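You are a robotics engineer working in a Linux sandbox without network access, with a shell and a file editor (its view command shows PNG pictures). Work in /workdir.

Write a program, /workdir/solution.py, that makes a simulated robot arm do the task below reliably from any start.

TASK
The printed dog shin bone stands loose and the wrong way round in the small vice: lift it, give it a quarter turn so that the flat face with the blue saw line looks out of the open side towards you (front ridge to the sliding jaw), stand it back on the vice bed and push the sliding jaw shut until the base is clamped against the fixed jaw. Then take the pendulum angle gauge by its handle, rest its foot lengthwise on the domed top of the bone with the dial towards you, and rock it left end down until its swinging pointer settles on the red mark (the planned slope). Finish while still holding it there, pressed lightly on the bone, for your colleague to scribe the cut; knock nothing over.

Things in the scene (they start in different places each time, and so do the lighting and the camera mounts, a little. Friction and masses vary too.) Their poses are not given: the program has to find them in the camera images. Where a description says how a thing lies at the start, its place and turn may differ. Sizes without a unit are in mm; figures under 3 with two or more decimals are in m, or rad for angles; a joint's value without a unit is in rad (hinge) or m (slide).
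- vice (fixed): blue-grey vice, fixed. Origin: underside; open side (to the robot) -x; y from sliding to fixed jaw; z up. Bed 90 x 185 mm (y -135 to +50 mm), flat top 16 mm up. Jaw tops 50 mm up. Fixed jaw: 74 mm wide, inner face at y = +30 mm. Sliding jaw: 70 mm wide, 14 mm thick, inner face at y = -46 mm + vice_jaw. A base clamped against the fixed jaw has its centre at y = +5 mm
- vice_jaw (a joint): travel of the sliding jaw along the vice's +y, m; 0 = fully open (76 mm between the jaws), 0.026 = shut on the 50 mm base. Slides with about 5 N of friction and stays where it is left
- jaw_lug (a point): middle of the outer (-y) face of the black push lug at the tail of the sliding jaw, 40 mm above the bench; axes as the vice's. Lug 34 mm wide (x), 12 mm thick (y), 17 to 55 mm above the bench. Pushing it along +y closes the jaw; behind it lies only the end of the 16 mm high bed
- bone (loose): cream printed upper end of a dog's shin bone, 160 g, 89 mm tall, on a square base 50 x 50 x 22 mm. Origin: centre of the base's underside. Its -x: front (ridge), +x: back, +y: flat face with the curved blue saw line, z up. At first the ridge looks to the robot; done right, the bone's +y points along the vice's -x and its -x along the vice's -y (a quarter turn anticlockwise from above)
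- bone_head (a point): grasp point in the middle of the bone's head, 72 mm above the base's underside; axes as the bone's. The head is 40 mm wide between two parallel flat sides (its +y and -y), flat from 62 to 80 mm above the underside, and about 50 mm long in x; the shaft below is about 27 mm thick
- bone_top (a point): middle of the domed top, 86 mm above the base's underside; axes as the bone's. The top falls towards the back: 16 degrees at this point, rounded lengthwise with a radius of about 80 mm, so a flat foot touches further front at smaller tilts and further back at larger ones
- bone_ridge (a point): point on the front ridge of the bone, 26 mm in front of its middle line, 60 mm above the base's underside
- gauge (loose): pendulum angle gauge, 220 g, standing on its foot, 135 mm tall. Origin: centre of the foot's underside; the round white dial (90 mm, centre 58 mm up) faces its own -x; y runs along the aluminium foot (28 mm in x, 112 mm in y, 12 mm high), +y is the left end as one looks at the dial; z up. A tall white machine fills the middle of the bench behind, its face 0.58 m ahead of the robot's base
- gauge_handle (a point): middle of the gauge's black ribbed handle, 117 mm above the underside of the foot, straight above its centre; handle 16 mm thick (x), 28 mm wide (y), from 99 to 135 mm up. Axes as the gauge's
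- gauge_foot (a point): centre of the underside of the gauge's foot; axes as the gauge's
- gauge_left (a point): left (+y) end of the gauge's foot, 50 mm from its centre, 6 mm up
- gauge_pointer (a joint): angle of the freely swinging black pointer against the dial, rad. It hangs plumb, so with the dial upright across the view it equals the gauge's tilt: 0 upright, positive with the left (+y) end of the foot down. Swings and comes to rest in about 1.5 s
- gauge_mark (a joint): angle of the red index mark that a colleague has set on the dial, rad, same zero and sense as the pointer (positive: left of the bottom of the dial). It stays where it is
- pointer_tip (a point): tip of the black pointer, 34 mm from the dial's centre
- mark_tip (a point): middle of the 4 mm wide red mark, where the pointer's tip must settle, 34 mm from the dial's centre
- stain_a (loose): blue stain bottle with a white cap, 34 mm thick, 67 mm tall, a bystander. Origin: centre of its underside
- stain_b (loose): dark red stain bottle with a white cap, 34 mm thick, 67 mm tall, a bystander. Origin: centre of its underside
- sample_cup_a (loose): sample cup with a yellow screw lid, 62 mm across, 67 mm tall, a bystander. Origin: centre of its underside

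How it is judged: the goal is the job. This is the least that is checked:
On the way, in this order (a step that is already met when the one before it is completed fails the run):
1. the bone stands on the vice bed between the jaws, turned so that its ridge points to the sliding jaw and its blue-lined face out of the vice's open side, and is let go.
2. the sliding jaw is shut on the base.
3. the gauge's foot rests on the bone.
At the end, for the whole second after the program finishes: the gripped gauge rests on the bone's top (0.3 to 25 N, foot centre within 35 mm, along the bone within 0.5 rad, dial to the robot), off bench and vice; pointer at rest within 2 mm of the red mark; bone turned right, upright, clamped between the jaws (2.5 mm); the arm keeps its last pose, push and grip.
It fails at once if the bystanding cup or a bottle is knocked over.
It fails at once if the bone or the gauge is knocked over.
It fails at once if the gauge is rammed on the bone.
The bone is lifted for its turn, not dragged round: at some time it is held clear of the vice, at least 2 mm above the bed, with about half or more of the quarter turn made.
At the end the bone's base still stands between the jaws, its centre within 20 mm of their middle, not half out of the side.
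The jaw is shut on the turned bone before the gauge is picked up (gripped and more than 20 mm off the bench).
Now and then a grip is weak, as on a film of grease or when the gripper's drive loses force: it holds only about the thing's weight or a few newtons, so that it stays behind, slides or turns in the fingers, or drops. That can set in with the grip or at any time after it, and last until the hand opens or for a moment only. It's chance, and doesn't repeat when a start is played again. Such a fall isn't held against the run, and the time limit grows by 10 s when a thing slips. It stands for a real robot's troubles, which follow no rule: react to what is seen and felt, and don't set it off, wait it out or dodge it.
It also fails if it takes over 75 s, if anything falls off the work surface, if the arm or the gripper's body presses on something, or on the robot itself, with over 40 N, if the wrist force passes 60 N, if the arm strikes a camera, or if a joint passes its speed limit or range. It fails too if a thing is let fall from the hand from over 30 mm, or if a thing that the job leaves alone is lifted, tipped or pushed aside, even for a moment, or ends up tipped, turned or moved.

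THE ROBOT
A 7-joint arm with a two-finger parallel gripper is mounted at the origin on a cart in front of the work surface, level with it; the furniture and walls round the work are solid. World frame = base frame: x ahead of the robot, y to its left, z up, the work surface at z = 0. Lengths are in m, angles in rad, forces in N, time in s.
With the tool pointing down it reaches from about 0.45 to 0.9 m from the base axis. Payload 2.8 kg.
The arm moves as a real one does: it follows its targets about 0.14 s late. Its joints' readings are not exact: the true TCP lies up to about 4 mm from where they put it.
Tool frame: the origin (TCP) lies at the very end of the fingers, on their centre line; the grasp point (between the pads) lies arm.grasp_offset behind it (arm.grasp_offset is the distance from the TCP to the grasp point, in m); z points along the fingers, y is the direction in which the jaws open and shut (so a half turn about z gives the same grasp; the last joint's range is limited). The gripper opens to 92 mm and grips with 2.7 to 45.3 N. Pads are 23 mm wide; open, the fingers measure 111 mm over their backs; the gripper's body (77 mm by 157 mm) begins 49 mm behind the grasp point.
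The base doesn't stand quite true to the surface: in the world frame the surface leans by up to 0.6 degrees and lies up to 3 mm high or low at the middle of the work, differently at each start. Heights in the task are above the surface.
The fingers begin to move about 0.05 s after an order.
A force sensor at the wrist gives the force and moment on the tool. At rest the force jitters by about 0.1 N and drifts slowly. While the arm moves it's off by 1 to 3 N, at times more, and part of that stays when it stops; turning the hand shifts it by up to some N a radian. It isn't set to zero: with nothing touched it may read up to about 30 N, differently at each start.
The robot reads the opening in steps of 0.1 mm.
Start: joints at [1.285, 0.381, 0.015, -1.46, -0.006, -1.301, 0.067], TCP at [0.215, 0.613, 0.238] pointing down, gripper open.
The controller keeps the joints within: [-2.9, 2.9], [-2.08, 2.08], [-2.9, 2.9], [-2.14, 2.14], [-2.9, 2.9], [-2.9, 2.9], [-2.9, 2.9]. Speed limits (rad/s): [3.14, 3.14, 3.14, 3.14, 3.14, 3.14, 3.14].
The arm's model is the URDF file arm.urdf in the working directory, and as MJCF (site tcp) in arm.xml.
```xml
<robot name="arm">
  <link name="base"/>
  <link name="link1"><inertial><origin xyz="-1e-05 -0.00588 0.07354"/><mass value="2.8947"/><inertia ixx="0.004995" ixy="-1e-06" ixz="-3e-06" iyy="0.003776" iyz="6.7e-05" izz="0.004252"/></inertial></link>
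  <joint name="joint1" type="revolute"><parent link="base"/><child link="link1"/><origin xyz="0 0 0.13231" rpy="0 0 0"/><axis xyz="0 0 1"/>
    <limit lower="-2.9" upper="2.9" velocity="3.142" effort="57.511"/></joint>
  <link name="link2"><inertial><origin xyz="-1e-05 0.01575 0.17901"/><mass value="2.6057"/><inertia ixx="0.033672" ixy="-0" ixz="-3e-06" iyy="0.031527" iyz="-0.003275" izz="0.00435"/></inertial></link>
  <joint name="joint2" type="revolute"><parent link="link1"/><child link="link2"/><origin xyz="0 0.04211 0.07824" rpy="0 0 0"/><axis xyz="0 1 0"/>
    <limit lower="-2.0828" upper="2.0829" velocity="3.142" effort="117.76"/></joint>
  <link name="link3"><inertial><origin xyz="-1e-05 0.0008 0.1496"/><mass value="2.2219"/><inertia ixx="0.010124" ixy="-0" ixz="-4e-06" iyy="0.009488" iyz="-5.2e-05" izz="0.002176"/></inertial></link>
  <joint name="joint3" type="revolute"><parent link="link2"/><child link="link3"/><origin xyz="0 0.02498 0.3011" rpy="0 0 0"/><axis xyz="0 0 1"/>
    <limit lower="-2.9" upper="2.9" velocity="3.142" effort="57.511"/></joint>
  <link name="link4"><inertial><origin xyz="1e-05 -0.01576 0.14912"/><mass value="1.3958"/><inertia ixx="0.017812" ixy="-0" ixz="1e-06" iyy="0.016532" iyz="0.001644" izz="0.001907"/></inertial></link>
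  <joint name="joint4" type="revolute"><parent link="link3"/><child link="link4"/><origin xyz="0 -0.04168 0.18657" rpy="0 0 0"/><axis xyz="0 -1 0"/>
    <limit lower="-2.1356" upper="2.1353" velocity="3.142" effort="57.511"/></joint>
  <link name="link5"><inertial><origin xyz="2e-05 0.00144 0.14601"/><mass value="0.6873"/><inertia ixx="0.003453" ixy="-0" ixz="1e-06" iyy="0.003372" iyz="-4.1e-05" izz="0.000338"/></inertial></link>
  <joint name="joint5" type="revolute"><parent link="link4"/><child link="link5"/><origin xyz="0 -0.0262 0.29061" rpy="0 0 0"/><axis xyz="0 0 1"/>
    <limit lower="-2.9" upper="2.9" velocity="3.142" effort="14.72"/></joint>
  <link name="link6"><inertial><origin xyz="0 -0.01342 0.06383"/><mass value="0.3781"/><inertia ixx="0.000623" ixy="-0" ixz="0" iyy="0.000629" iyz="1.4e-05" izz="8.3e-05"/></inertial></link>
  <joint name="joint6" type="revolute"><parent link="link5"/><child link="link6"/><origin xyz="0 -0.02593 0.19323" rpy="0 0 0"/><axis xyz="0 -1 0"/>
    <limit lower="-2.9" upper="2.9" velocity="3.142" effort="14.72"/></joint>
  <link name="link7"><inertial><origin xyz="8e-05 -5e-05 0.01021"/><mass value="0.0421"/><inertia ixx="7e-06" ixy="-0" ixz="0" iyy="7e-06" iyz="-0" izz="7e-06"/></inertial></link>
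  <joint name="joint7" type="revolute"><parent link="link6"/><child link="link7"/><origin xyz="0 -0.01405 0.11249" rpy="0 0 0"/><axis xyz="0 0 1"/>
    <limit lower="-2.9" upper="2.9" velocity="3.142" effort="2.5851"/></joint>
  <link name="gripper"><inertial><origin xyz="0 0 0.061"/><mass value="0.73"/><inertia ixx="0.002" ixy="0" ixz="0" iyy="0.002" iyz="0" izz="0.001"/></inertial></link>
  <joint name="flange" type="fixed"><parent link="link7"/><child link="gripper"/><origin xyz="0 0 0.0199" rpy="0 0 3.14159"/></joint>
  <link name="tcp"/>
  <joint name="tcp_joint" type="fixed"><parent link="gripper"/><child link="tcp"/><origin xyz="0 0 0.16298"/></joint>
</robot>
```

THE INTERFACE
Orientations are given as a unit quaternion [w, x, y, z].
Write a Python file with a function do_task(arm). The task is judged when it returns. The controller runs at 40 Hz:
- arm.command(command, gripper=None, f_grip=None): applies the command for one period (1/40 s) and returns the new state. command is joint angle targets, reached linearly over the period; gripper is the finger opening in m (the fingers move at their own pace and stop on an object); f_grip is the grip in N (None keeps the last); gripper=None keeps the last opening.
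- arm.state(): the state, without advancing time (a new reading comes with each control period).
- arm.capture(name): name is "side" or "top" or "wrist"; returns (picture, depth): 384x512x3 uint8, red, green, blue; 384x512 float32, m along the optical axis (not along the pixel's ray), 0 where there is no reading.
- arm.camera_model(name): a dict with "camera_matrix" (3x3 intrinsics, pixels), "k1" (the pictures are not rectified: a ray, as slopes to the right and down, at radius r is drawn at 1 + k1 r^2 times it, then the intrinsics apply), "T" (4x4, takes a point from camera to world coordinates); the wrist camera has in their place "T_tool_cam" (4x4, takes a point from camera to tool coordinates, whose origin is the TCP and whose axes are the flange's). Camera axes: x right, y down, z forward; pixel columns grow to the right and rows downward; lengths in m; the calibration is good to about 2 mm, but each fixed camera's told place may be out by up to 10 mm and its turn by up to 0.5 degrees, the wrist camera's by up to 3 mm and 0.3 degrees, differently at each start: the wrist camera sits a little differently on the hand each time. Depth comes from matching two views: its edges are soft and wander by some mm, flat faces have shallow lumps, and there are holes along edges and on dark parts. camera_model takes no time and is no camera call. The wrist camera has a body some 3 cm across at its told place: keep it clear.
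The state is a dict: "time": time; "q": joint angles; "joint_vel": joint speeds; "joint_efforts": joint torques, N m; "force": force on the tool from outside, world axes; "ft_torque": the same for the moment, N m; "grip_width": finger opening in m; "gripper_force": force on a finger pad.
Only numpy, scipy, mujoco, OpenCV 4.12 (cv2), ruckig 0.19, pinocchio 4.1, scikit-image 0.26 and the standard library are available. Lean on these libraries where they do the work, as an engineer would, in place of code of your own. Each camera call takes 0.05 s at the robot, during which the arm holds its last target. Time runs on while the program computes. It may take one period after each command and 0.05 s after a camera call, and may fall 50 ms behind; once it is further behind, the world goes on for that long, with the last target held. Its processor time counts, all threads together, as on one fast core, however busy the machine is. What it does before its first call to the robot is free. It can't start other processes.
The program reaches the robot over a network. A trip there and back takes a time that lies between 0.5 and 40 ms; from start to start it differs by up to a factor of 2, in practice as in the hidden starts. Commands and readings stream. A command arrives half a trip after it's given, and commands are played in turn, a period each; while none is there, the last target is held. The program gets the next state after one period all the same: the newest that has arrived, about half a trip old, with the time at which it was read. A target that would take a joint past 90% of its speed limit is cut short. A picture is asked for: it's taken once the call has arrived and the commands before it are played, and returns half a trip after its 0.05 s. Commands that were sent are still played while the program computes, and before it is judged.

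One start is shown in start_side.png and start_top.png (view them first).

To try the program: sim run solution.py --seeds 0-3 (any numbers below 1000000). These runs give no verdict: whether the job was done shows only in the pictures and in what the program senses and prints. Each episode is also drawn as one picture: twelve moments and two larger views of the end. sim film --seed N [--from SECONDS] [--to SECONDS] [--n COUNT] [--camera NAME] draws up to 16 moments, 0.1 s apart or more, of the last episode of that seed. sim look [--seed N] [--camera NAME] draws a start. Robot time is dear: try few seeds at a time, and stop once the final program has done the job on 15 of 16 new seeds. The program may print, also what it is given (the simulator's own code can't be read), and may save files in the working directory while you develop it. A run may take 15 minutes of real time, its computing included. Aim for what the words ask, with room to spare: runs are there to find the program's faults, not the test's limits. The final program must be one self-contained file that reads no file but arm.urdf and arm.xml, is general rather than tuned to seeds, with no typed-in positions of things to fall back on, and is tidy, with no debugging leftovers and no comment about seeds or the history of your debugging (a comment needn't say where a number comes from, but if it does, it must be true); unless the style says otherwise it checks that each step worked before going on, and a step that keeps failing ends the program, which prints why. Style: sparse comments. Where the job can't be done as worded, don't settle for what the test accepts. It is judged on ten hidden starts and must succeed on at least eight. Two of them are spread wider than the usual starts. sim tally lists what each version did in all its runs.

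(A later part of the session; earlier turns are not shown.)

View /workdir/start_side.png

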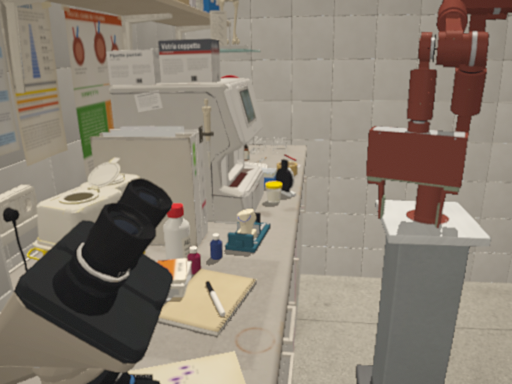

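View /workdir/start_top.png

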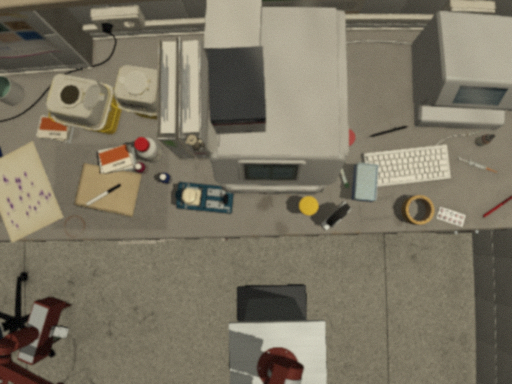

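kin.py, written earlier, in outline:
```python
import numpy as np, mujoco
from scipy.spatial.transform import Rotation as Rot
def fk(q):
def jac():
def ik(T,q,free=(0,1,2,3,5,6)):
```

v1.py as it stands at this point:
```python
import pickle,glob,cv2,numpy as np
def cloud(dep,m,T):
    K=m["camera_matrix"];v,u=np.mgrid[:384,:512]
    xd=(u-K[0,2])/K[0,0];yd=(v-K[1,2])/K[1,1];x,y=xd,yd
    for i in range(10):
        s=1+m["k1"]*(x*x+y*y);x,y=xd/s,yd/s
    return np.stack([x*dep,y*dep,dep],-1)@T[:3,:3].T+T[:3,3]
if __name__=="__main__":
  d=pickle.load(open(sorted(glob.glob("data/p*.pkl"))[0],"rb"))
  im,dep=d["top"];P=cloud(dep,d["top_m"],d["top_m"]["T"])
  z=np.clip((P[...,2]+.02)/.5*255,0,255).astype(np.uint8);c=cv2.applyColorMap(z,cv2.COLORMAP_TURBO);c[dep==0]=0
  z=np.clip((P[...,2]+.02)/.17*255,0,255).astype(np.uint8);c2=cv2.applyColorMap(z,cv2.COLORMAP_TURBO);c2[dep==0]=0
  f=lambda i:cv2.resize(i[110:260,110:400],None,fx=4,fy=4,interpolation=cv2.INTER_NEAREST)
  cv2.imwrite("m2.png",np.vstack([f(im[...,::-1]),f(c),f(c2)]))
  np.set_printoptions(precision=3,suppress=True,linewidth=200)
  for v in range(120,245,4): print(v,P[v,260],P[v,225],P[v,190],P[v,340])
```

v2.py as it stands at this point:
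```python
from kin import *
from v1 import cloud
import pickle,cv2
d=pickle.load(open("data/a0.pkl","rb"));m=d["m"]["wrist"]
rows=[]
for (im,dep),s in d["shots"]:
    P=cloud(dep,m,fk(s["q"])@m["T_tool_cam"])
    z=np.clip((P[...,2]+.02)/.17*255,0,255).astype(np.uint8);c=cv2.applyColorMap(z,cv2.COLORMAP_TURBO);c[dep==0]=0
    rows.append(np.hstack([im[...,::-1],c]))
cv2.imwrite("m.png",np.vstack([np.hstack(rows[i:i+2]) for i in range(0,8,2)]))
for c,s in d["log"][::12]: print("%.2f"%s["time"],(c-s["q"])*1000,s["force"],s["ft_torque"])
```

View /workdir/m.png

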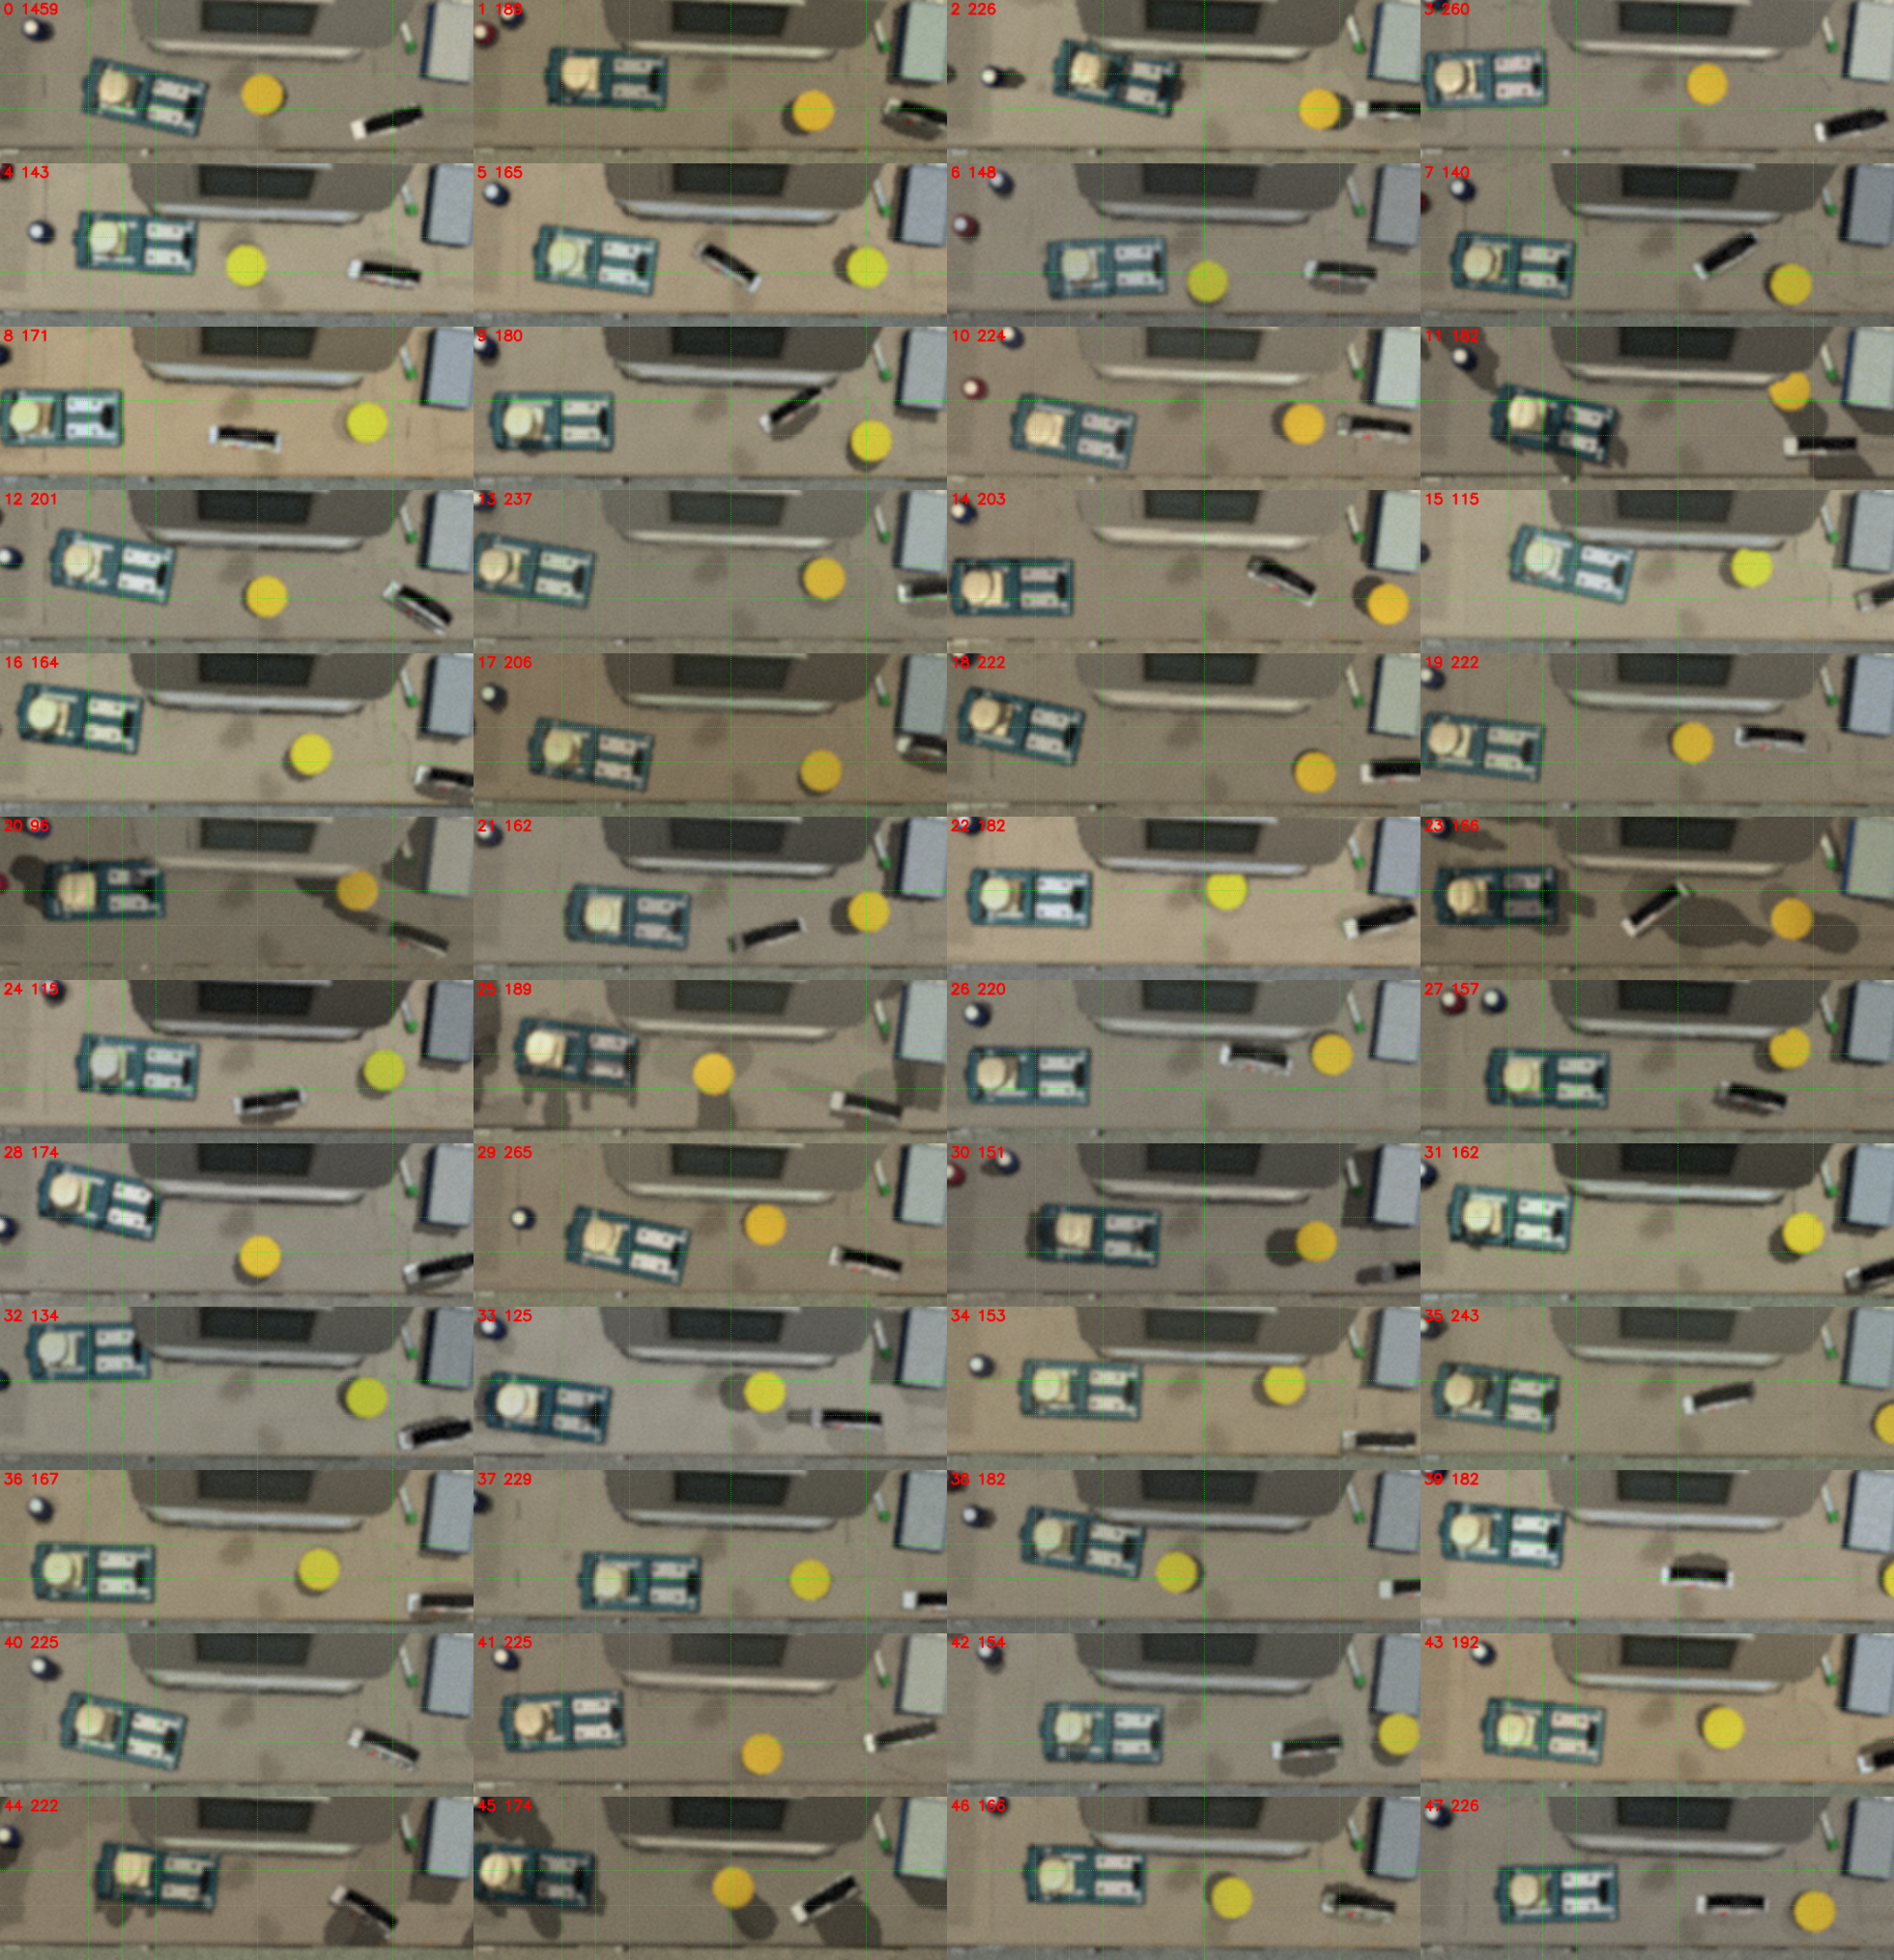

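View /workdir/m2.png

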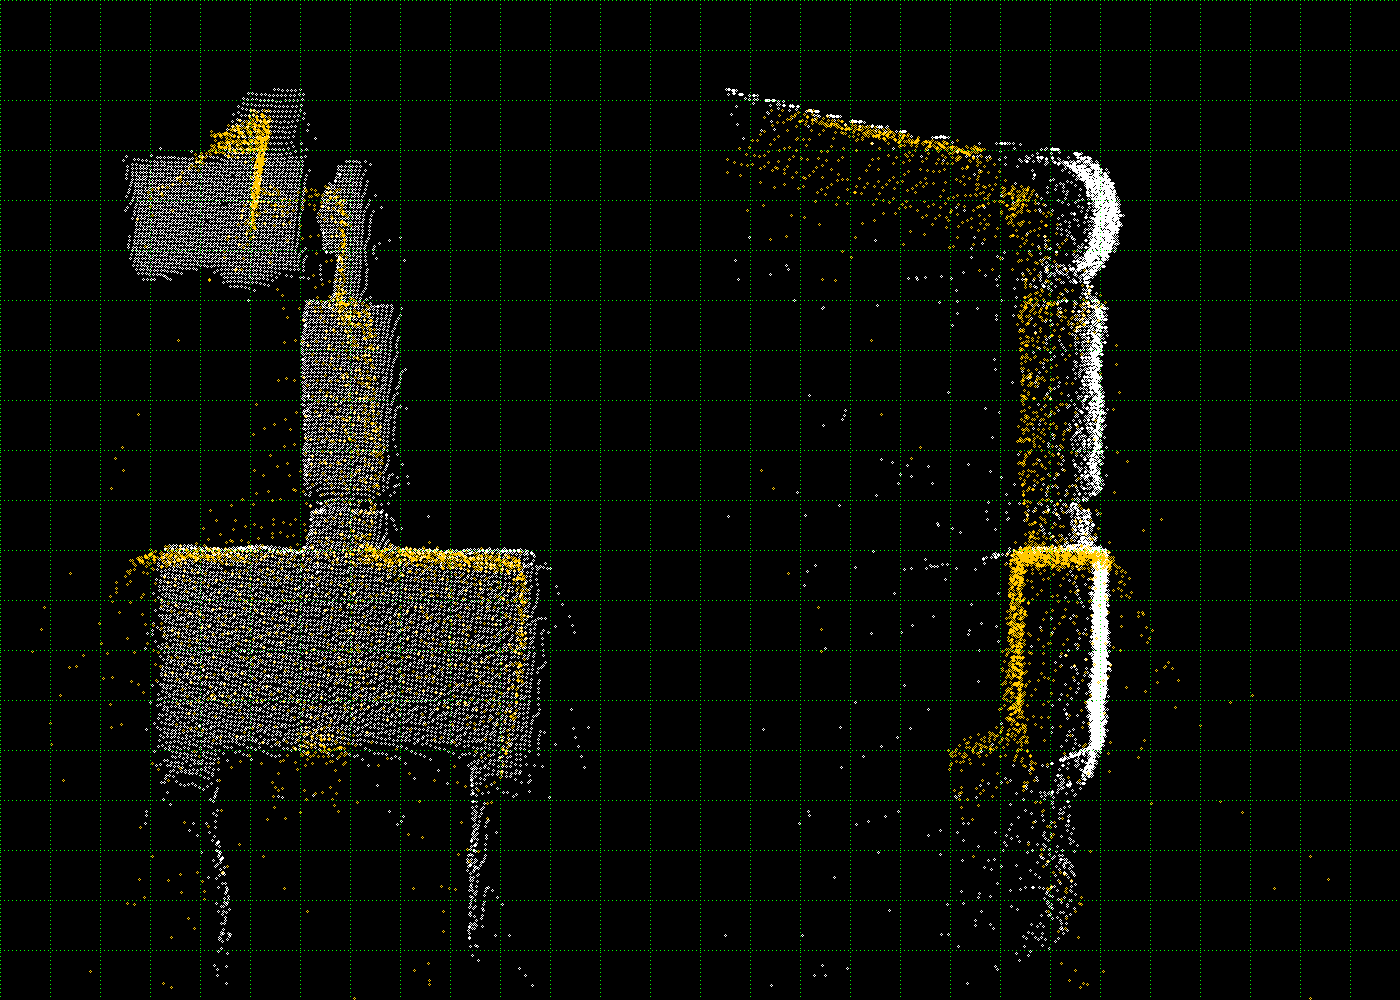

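```bash
cd /workdir; cat > v5.py <<'E'
from kin import *
from v1 import cloud
import pickle,cv2
d=pickle.load(open("data/a0.pkl","rb"));m=d["m"]["wrist"]
def good(dep,t):
    k=np.ones((3,3),np.uint8);return (cv2.erode(dep,k)>0)&(cv2.dilate(dep,k)-cv2.erode(dep,k)<t*dep)
C=[]
for (im,dep),s in d["shots"]:
    P=cloud(dep,m,fk(s["q"])@m["T_tool_cam"]);Pt=cloud(dep,m,m["T_tool_cam"])
    C.append((P[good(dep,.04)&((Pt[...,2]>.004)|(Pt[...,0]<-.06))],(255,255,255)))
for n,c in(("top",(0,200,255)),("side",(255,100,0))):
    im,dep=d[n];P=cloud(dep,d["m"][n],d["m"][n]["T"]);C.append((P[good(dep,.03)],c))
out=[]
for z in np.arange(.09,.41,.02):
    im=np.zeros((240,900,3),np.uint8)
    for P,c in C[::-1]:
        k=P[(abs(P[:,2]-z)<.01)&(P[:,0]>.541)&(P[:,0]<.699)&(P[:,1]<.349)&(P[:,1]>-.249)]
        im[((.7-k[:,0])*1500).astype(int),((.35-k[:,1])*1500).astype(int)]=c
    for x in (.58,.6,.65):im[int((.7-x)*1500),::4]=(0,255,0)
    for y in (.2,.15,0,-.15):im[::4,int((.35-y)*1500)]=(0,255,0)
    cv2.putText(im,"%.2f"%z,(5,20),0,.7,(0,0,255),2);out.append(im)
cv2.imwrite("m.png",np.vstack([np.hstack(out[i:i+2]) for i in range(0,16,2)]))
E
python v5.py; sim film --seed 0 --from 1.2 --to 2.4 --n 6 --camera top
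```

View /workdir/m.png

```text
picture: /workdir/pics/part_0_0.png
```

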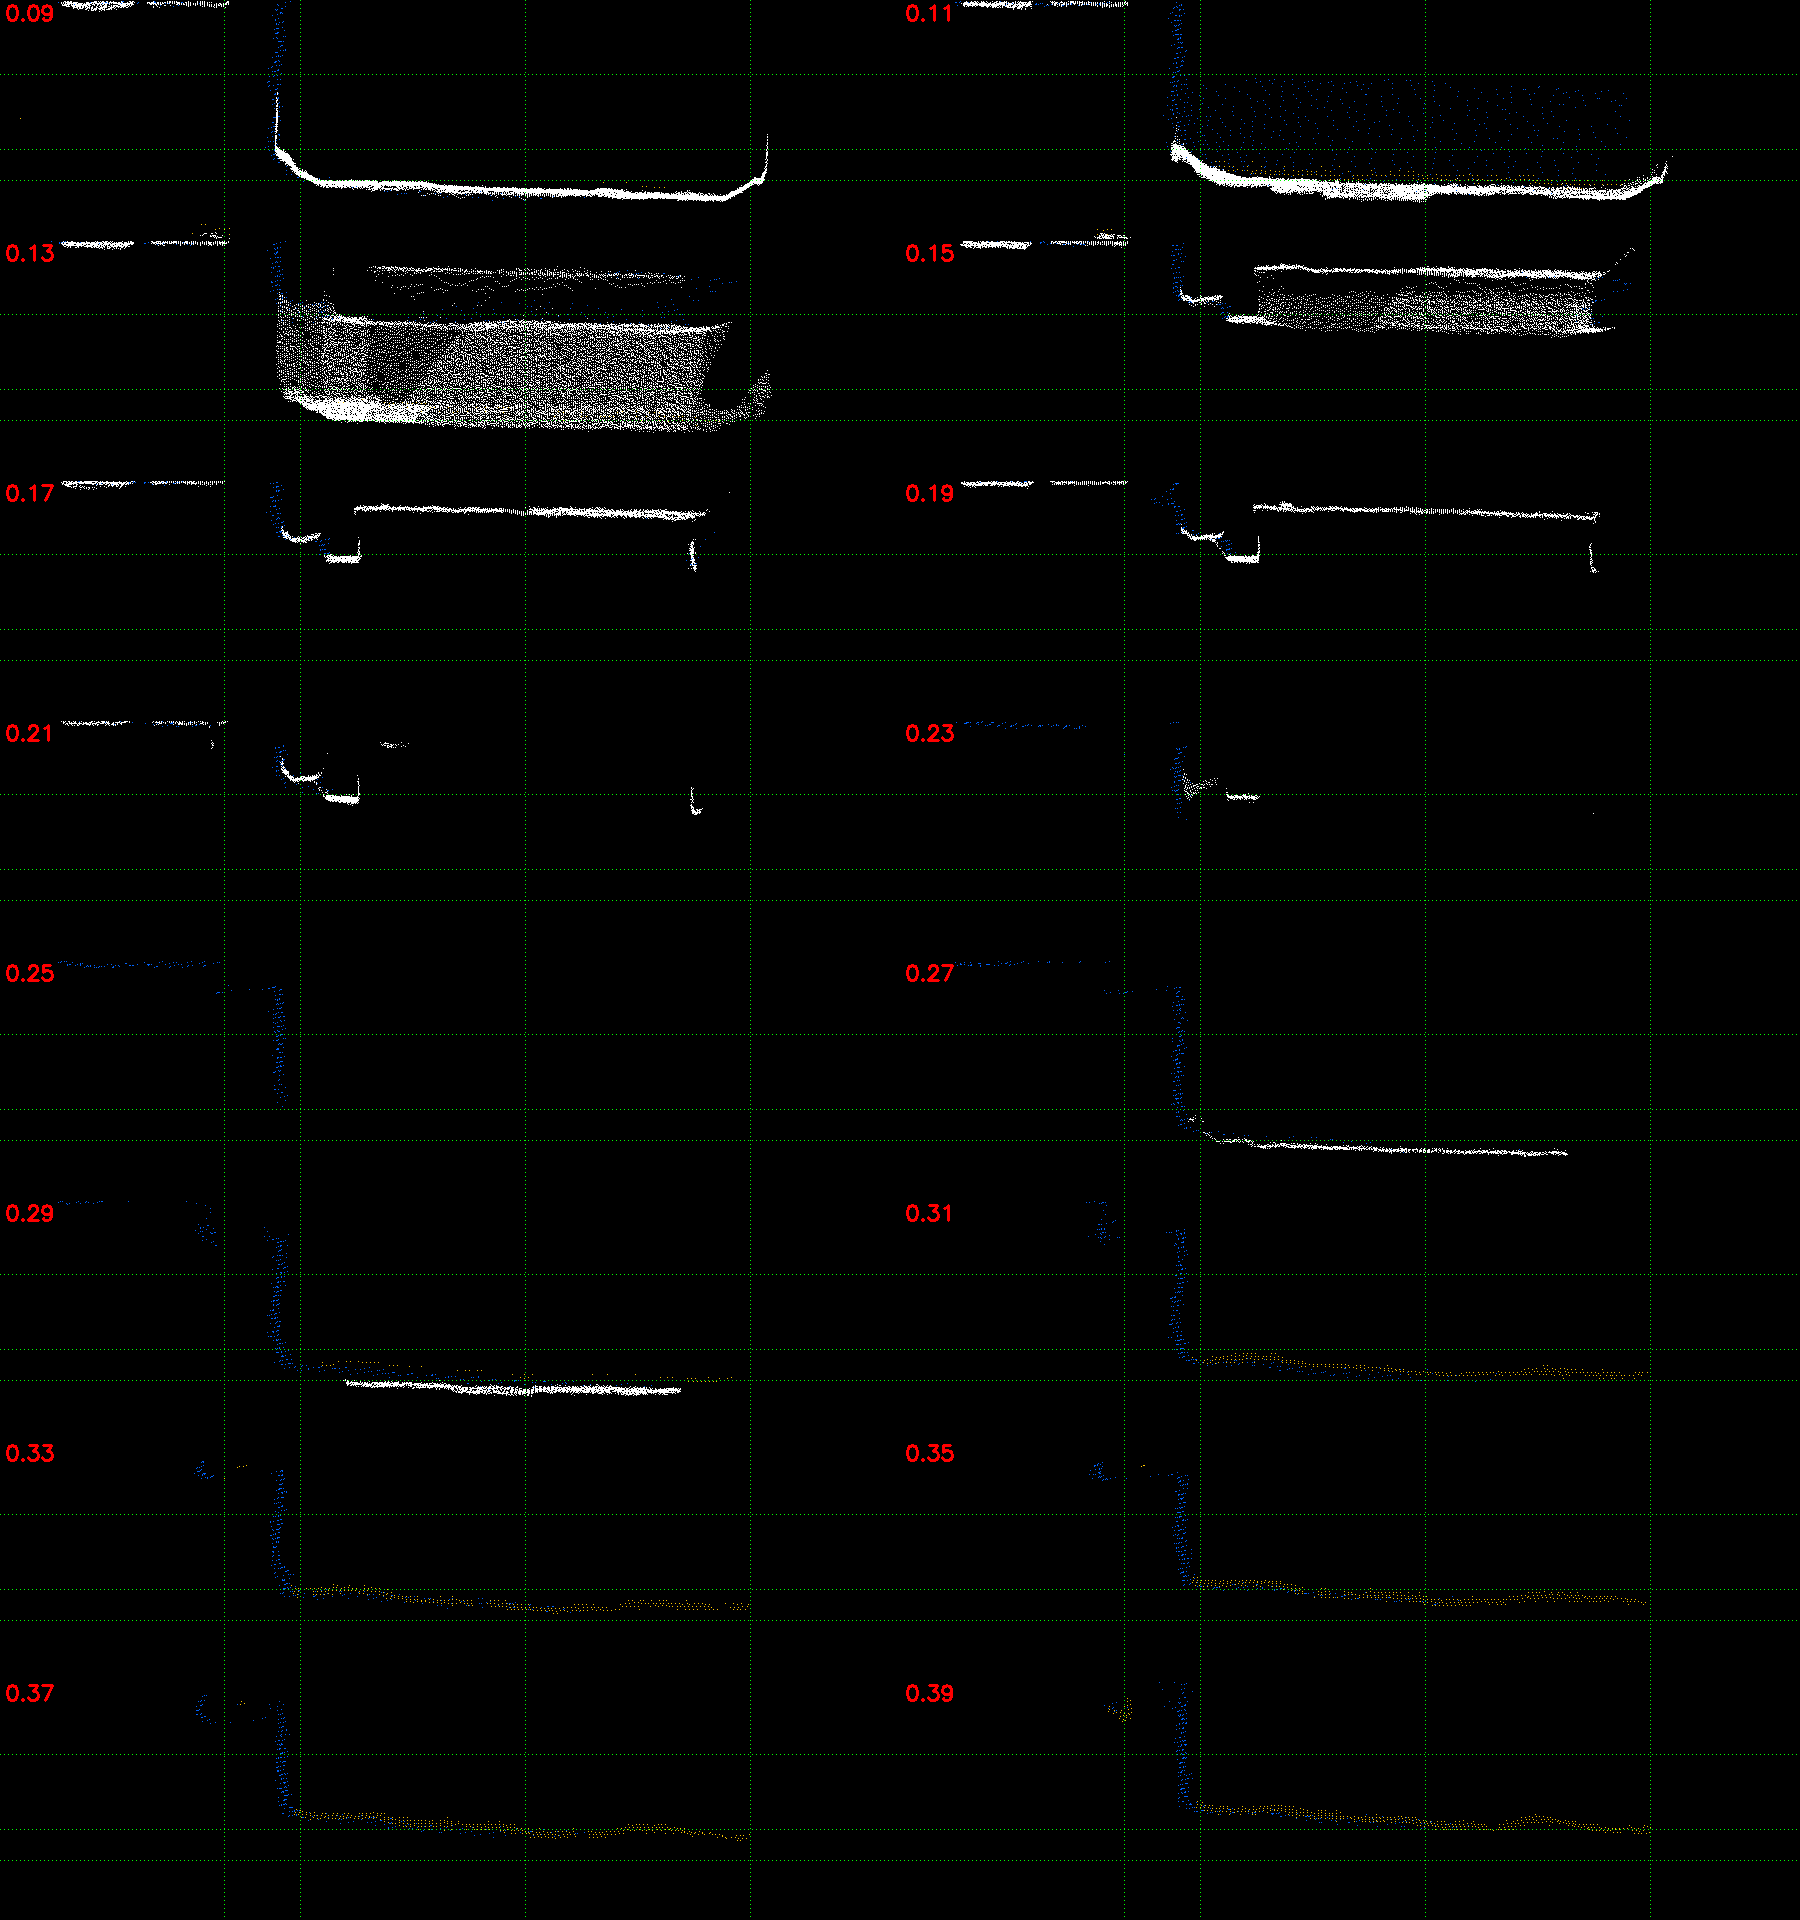

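```bash
cd /workdir; cat > v6.py <<'E'
from kin import *
from v1 import cloud
import pickle,cv2
from scipy.optimize import least_squares
d=pickle.load(open("data/a0.pkl","rb"));m=d["m"]["wrist"]
def good(dep,t):
    k=np.ones((3,3),np.uint8);return (cv2.erode(dep,k)>0)&(cv2.dilate(dep,k)-cv2.erode(dep,k)<t*dep)
C=[]
for (im,dep),s in d["shots"]:
    P=cloud(dep,m,fk(s["q"])@m["T_tool_cam"]);Pt=cloud(dep,m,m["T_tool_cam"]);ok=good(dep,.04)&(Pt[...,2]>.004)
    C.append((P[ok]*1000,im[ok]))
def box(p,lo,hi):
    q=np.maximum(lo-p,p-hi);return np.linalg.norm(np.maximum(q,0),axis=1)+np.minimum(q.max(1),0)
def loc(P,x): return (P-x[:3])@Rot.from_euler("z",x[3]).as_matrix()
A=np.array
def vice(p): return np.min([box(p,A([-45,-135,-5]),A([45,50,16])),box(p,A([-37,30,0]),A([37,44,50])),box(p,A([-35,-60,0]),A([35,-46,50])),abs(p[:,2])],0)
def gauge(p):
    q=np.c_[abs(p[:,0])-12,np.hypot(p[:,1],p[:,2]-58)-45];cy=np.linalg.norm(np.maximum(q,0),axis=1)+np.minimum(q.max(1),0)
    return np.min([box(p,A([-14,-56,-5]),A([14,56,12])),box(p,A([-8,-14,90]),A([8,14,135])),cy,abs(p[:,2])],0)
def views(p,c,f,W,H):
    o=[]
    for a,b,k in((1,0,2),(1,2,0),(0,2,1)):
        im=np.zeros((H,W,3),np.uint8);u=(W/2-p[:,a]*f).astype(int);v=((H/2 if b==0 else H-50)-p[:,b]*f).astype(int);ok=(u>=0)&(u<W-1)&(v>=0)&(v<H-1)
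        col=cv2.applyColorMap(np.clip((p[:,k]-p[:,k].min())/np.ptp(p[:,k])*255,0,255).astype(np.uint8),cv2.COLORMAP_TURBO)[:,0]
        for du in range(1+(b==0)):
          for dv in range(1+(b==0)): im[v[ok]+dv,u[ok]+du]=col[ok]
        for g in range(-200,200,10):
            uu=int(W/2-g*f);vv=int((H/2 if b==0 else H-50)-g*f)
            if 0<=uu<W: im[::(2 if g==0 else 6),uu]=200
            if 0<=vv<H: im[vv,::(2 if g==0 else 6)]=200
        o.append(im)
    return o
pv=[];pg=[]
for i in range(8):
  P,c=C[i]
  for n,f,x0,R in(("vice",vice,A([525,212,5,-.2]),([-55,-145,-5],[55,60,120])),("gauge",gauge,A([480,-188,4,.3]),([-30,-65,-5],[30,65,150]))):
    p=loc(P,x0);k=np.all((p>R[0])&(p<R[1]),1)
    if k.sum()<2500: continue
    r=least_squares(lambda x:f(loc(P[k],x)),x0,loss="cauchy",f_scale=1.5,x_scale=[1,1,1,.02]);print(i,n,r.x,np.median(abs(r.fun)))
    p=loc(P,r.x);k=np.all((p>R[0])&(p<R[1]),1);(pv if n=="vice" else pg).append(p[k])
    if n=="gauge":
        red=(c[k,0]>2.*c[k,1])&(c[k,0]>60);print(" red",p[k][red].round(1)[::4].tolist())
pv=np.vstack(pv[:4]);pg=np.vstack(pg)
pb=pv[(pv[:,2]>20)&(pv[:,1]>-42)&(pv[:,1]<27)]-[0,-5,16]
cv2.imwrite("m.png",np.vstack([np.hstack(views(pv+[0,40,0],0,3,640,420)),np.hstack(views(pb,0,6,640,620)),np.hstack(views(pg,0,4.5,640,700))]))
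E
python v6.py
```

View /workdir/m.png

```text
0 vice [522.373 211.225   5.676  -0.21 ] 1.551177914563258
1 vice [522.807 212.799   5.573  -0.207] 1.4502358329098843
2 vice [523.543 213.758   5.988  -0.208] 1.5222645247837594
3 vice [522.397 212.669   5.3    -0.205] 1.4476632454859306
4 vice [520.083 210.638   3.706  -0.213] 1.8861400551898035
4 gauge [ 480.281 -209.047    3.901    0.326] 0.7387530867783987
 red [[-15.2, 7.9, 11.1], [-15.4, 8.9, 16.9], [-14.5, 9.0, 18.5]]
5 vice [517.305 215.442   3.478  -0.195] 0.5648704651785827
5 gauge [ 466.215 -209.725    3.253    0.003] 1.8885577380120733
 red [[-3.3, 7.0, 13.2], [-4.6, 11.3, 16.7], [-4.5, 9.3, 19.5], [-2.6, 6.0, 17.4], [-3.2, 10.3, 18.9], [-1.8, 8.2, 18.4], [0.6, 9.3, 20.8], [2.3, 7.2, 22.2]]
6 vice [517.946 215.287   3.863  -0.196] 0.6317743224432208
6 gauge [ 480.742 -205.708    3.169    0.32 ] 0.9934649952399053
 red [[-15.3, 7.0, 11.1], [-16.0, 10.9, 13.4], [-15.5, 7.0, 14.4], [-16.4, 10.9, 17.1], [-14.6, 6.1, 14.7], [-15.6, 10.0, 17.8], [-16.1, 13.7, 19.1], [-15.0, 10.9, 18.7], [-12.2, 8.9, 19.3], [-12.0, 9.9, 21.4], [-12.0, 9.0, 24.0], [-12.4, 9.1, 27.6]]
7 gauge [ 479.986 -206.387    3.255    0.313] 0.7312792146823508
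 red [[-16.2, 6.9, 16.5], [-16.1, 10.4, 16.4], [-15.4, 6.0, 17.2], [-15.7, 9.5, 19.0], [-15.5, 13.0, 18.4], [-14.7, 8.6, 18.5], [-15.1, 12.1, 20.4], [-13.9, 9.5, 18.7], [-11.6, 8.6, 20.6], [-11.1, 8.6, 22.1], [-10.9, 7.8, 25.6]]
```

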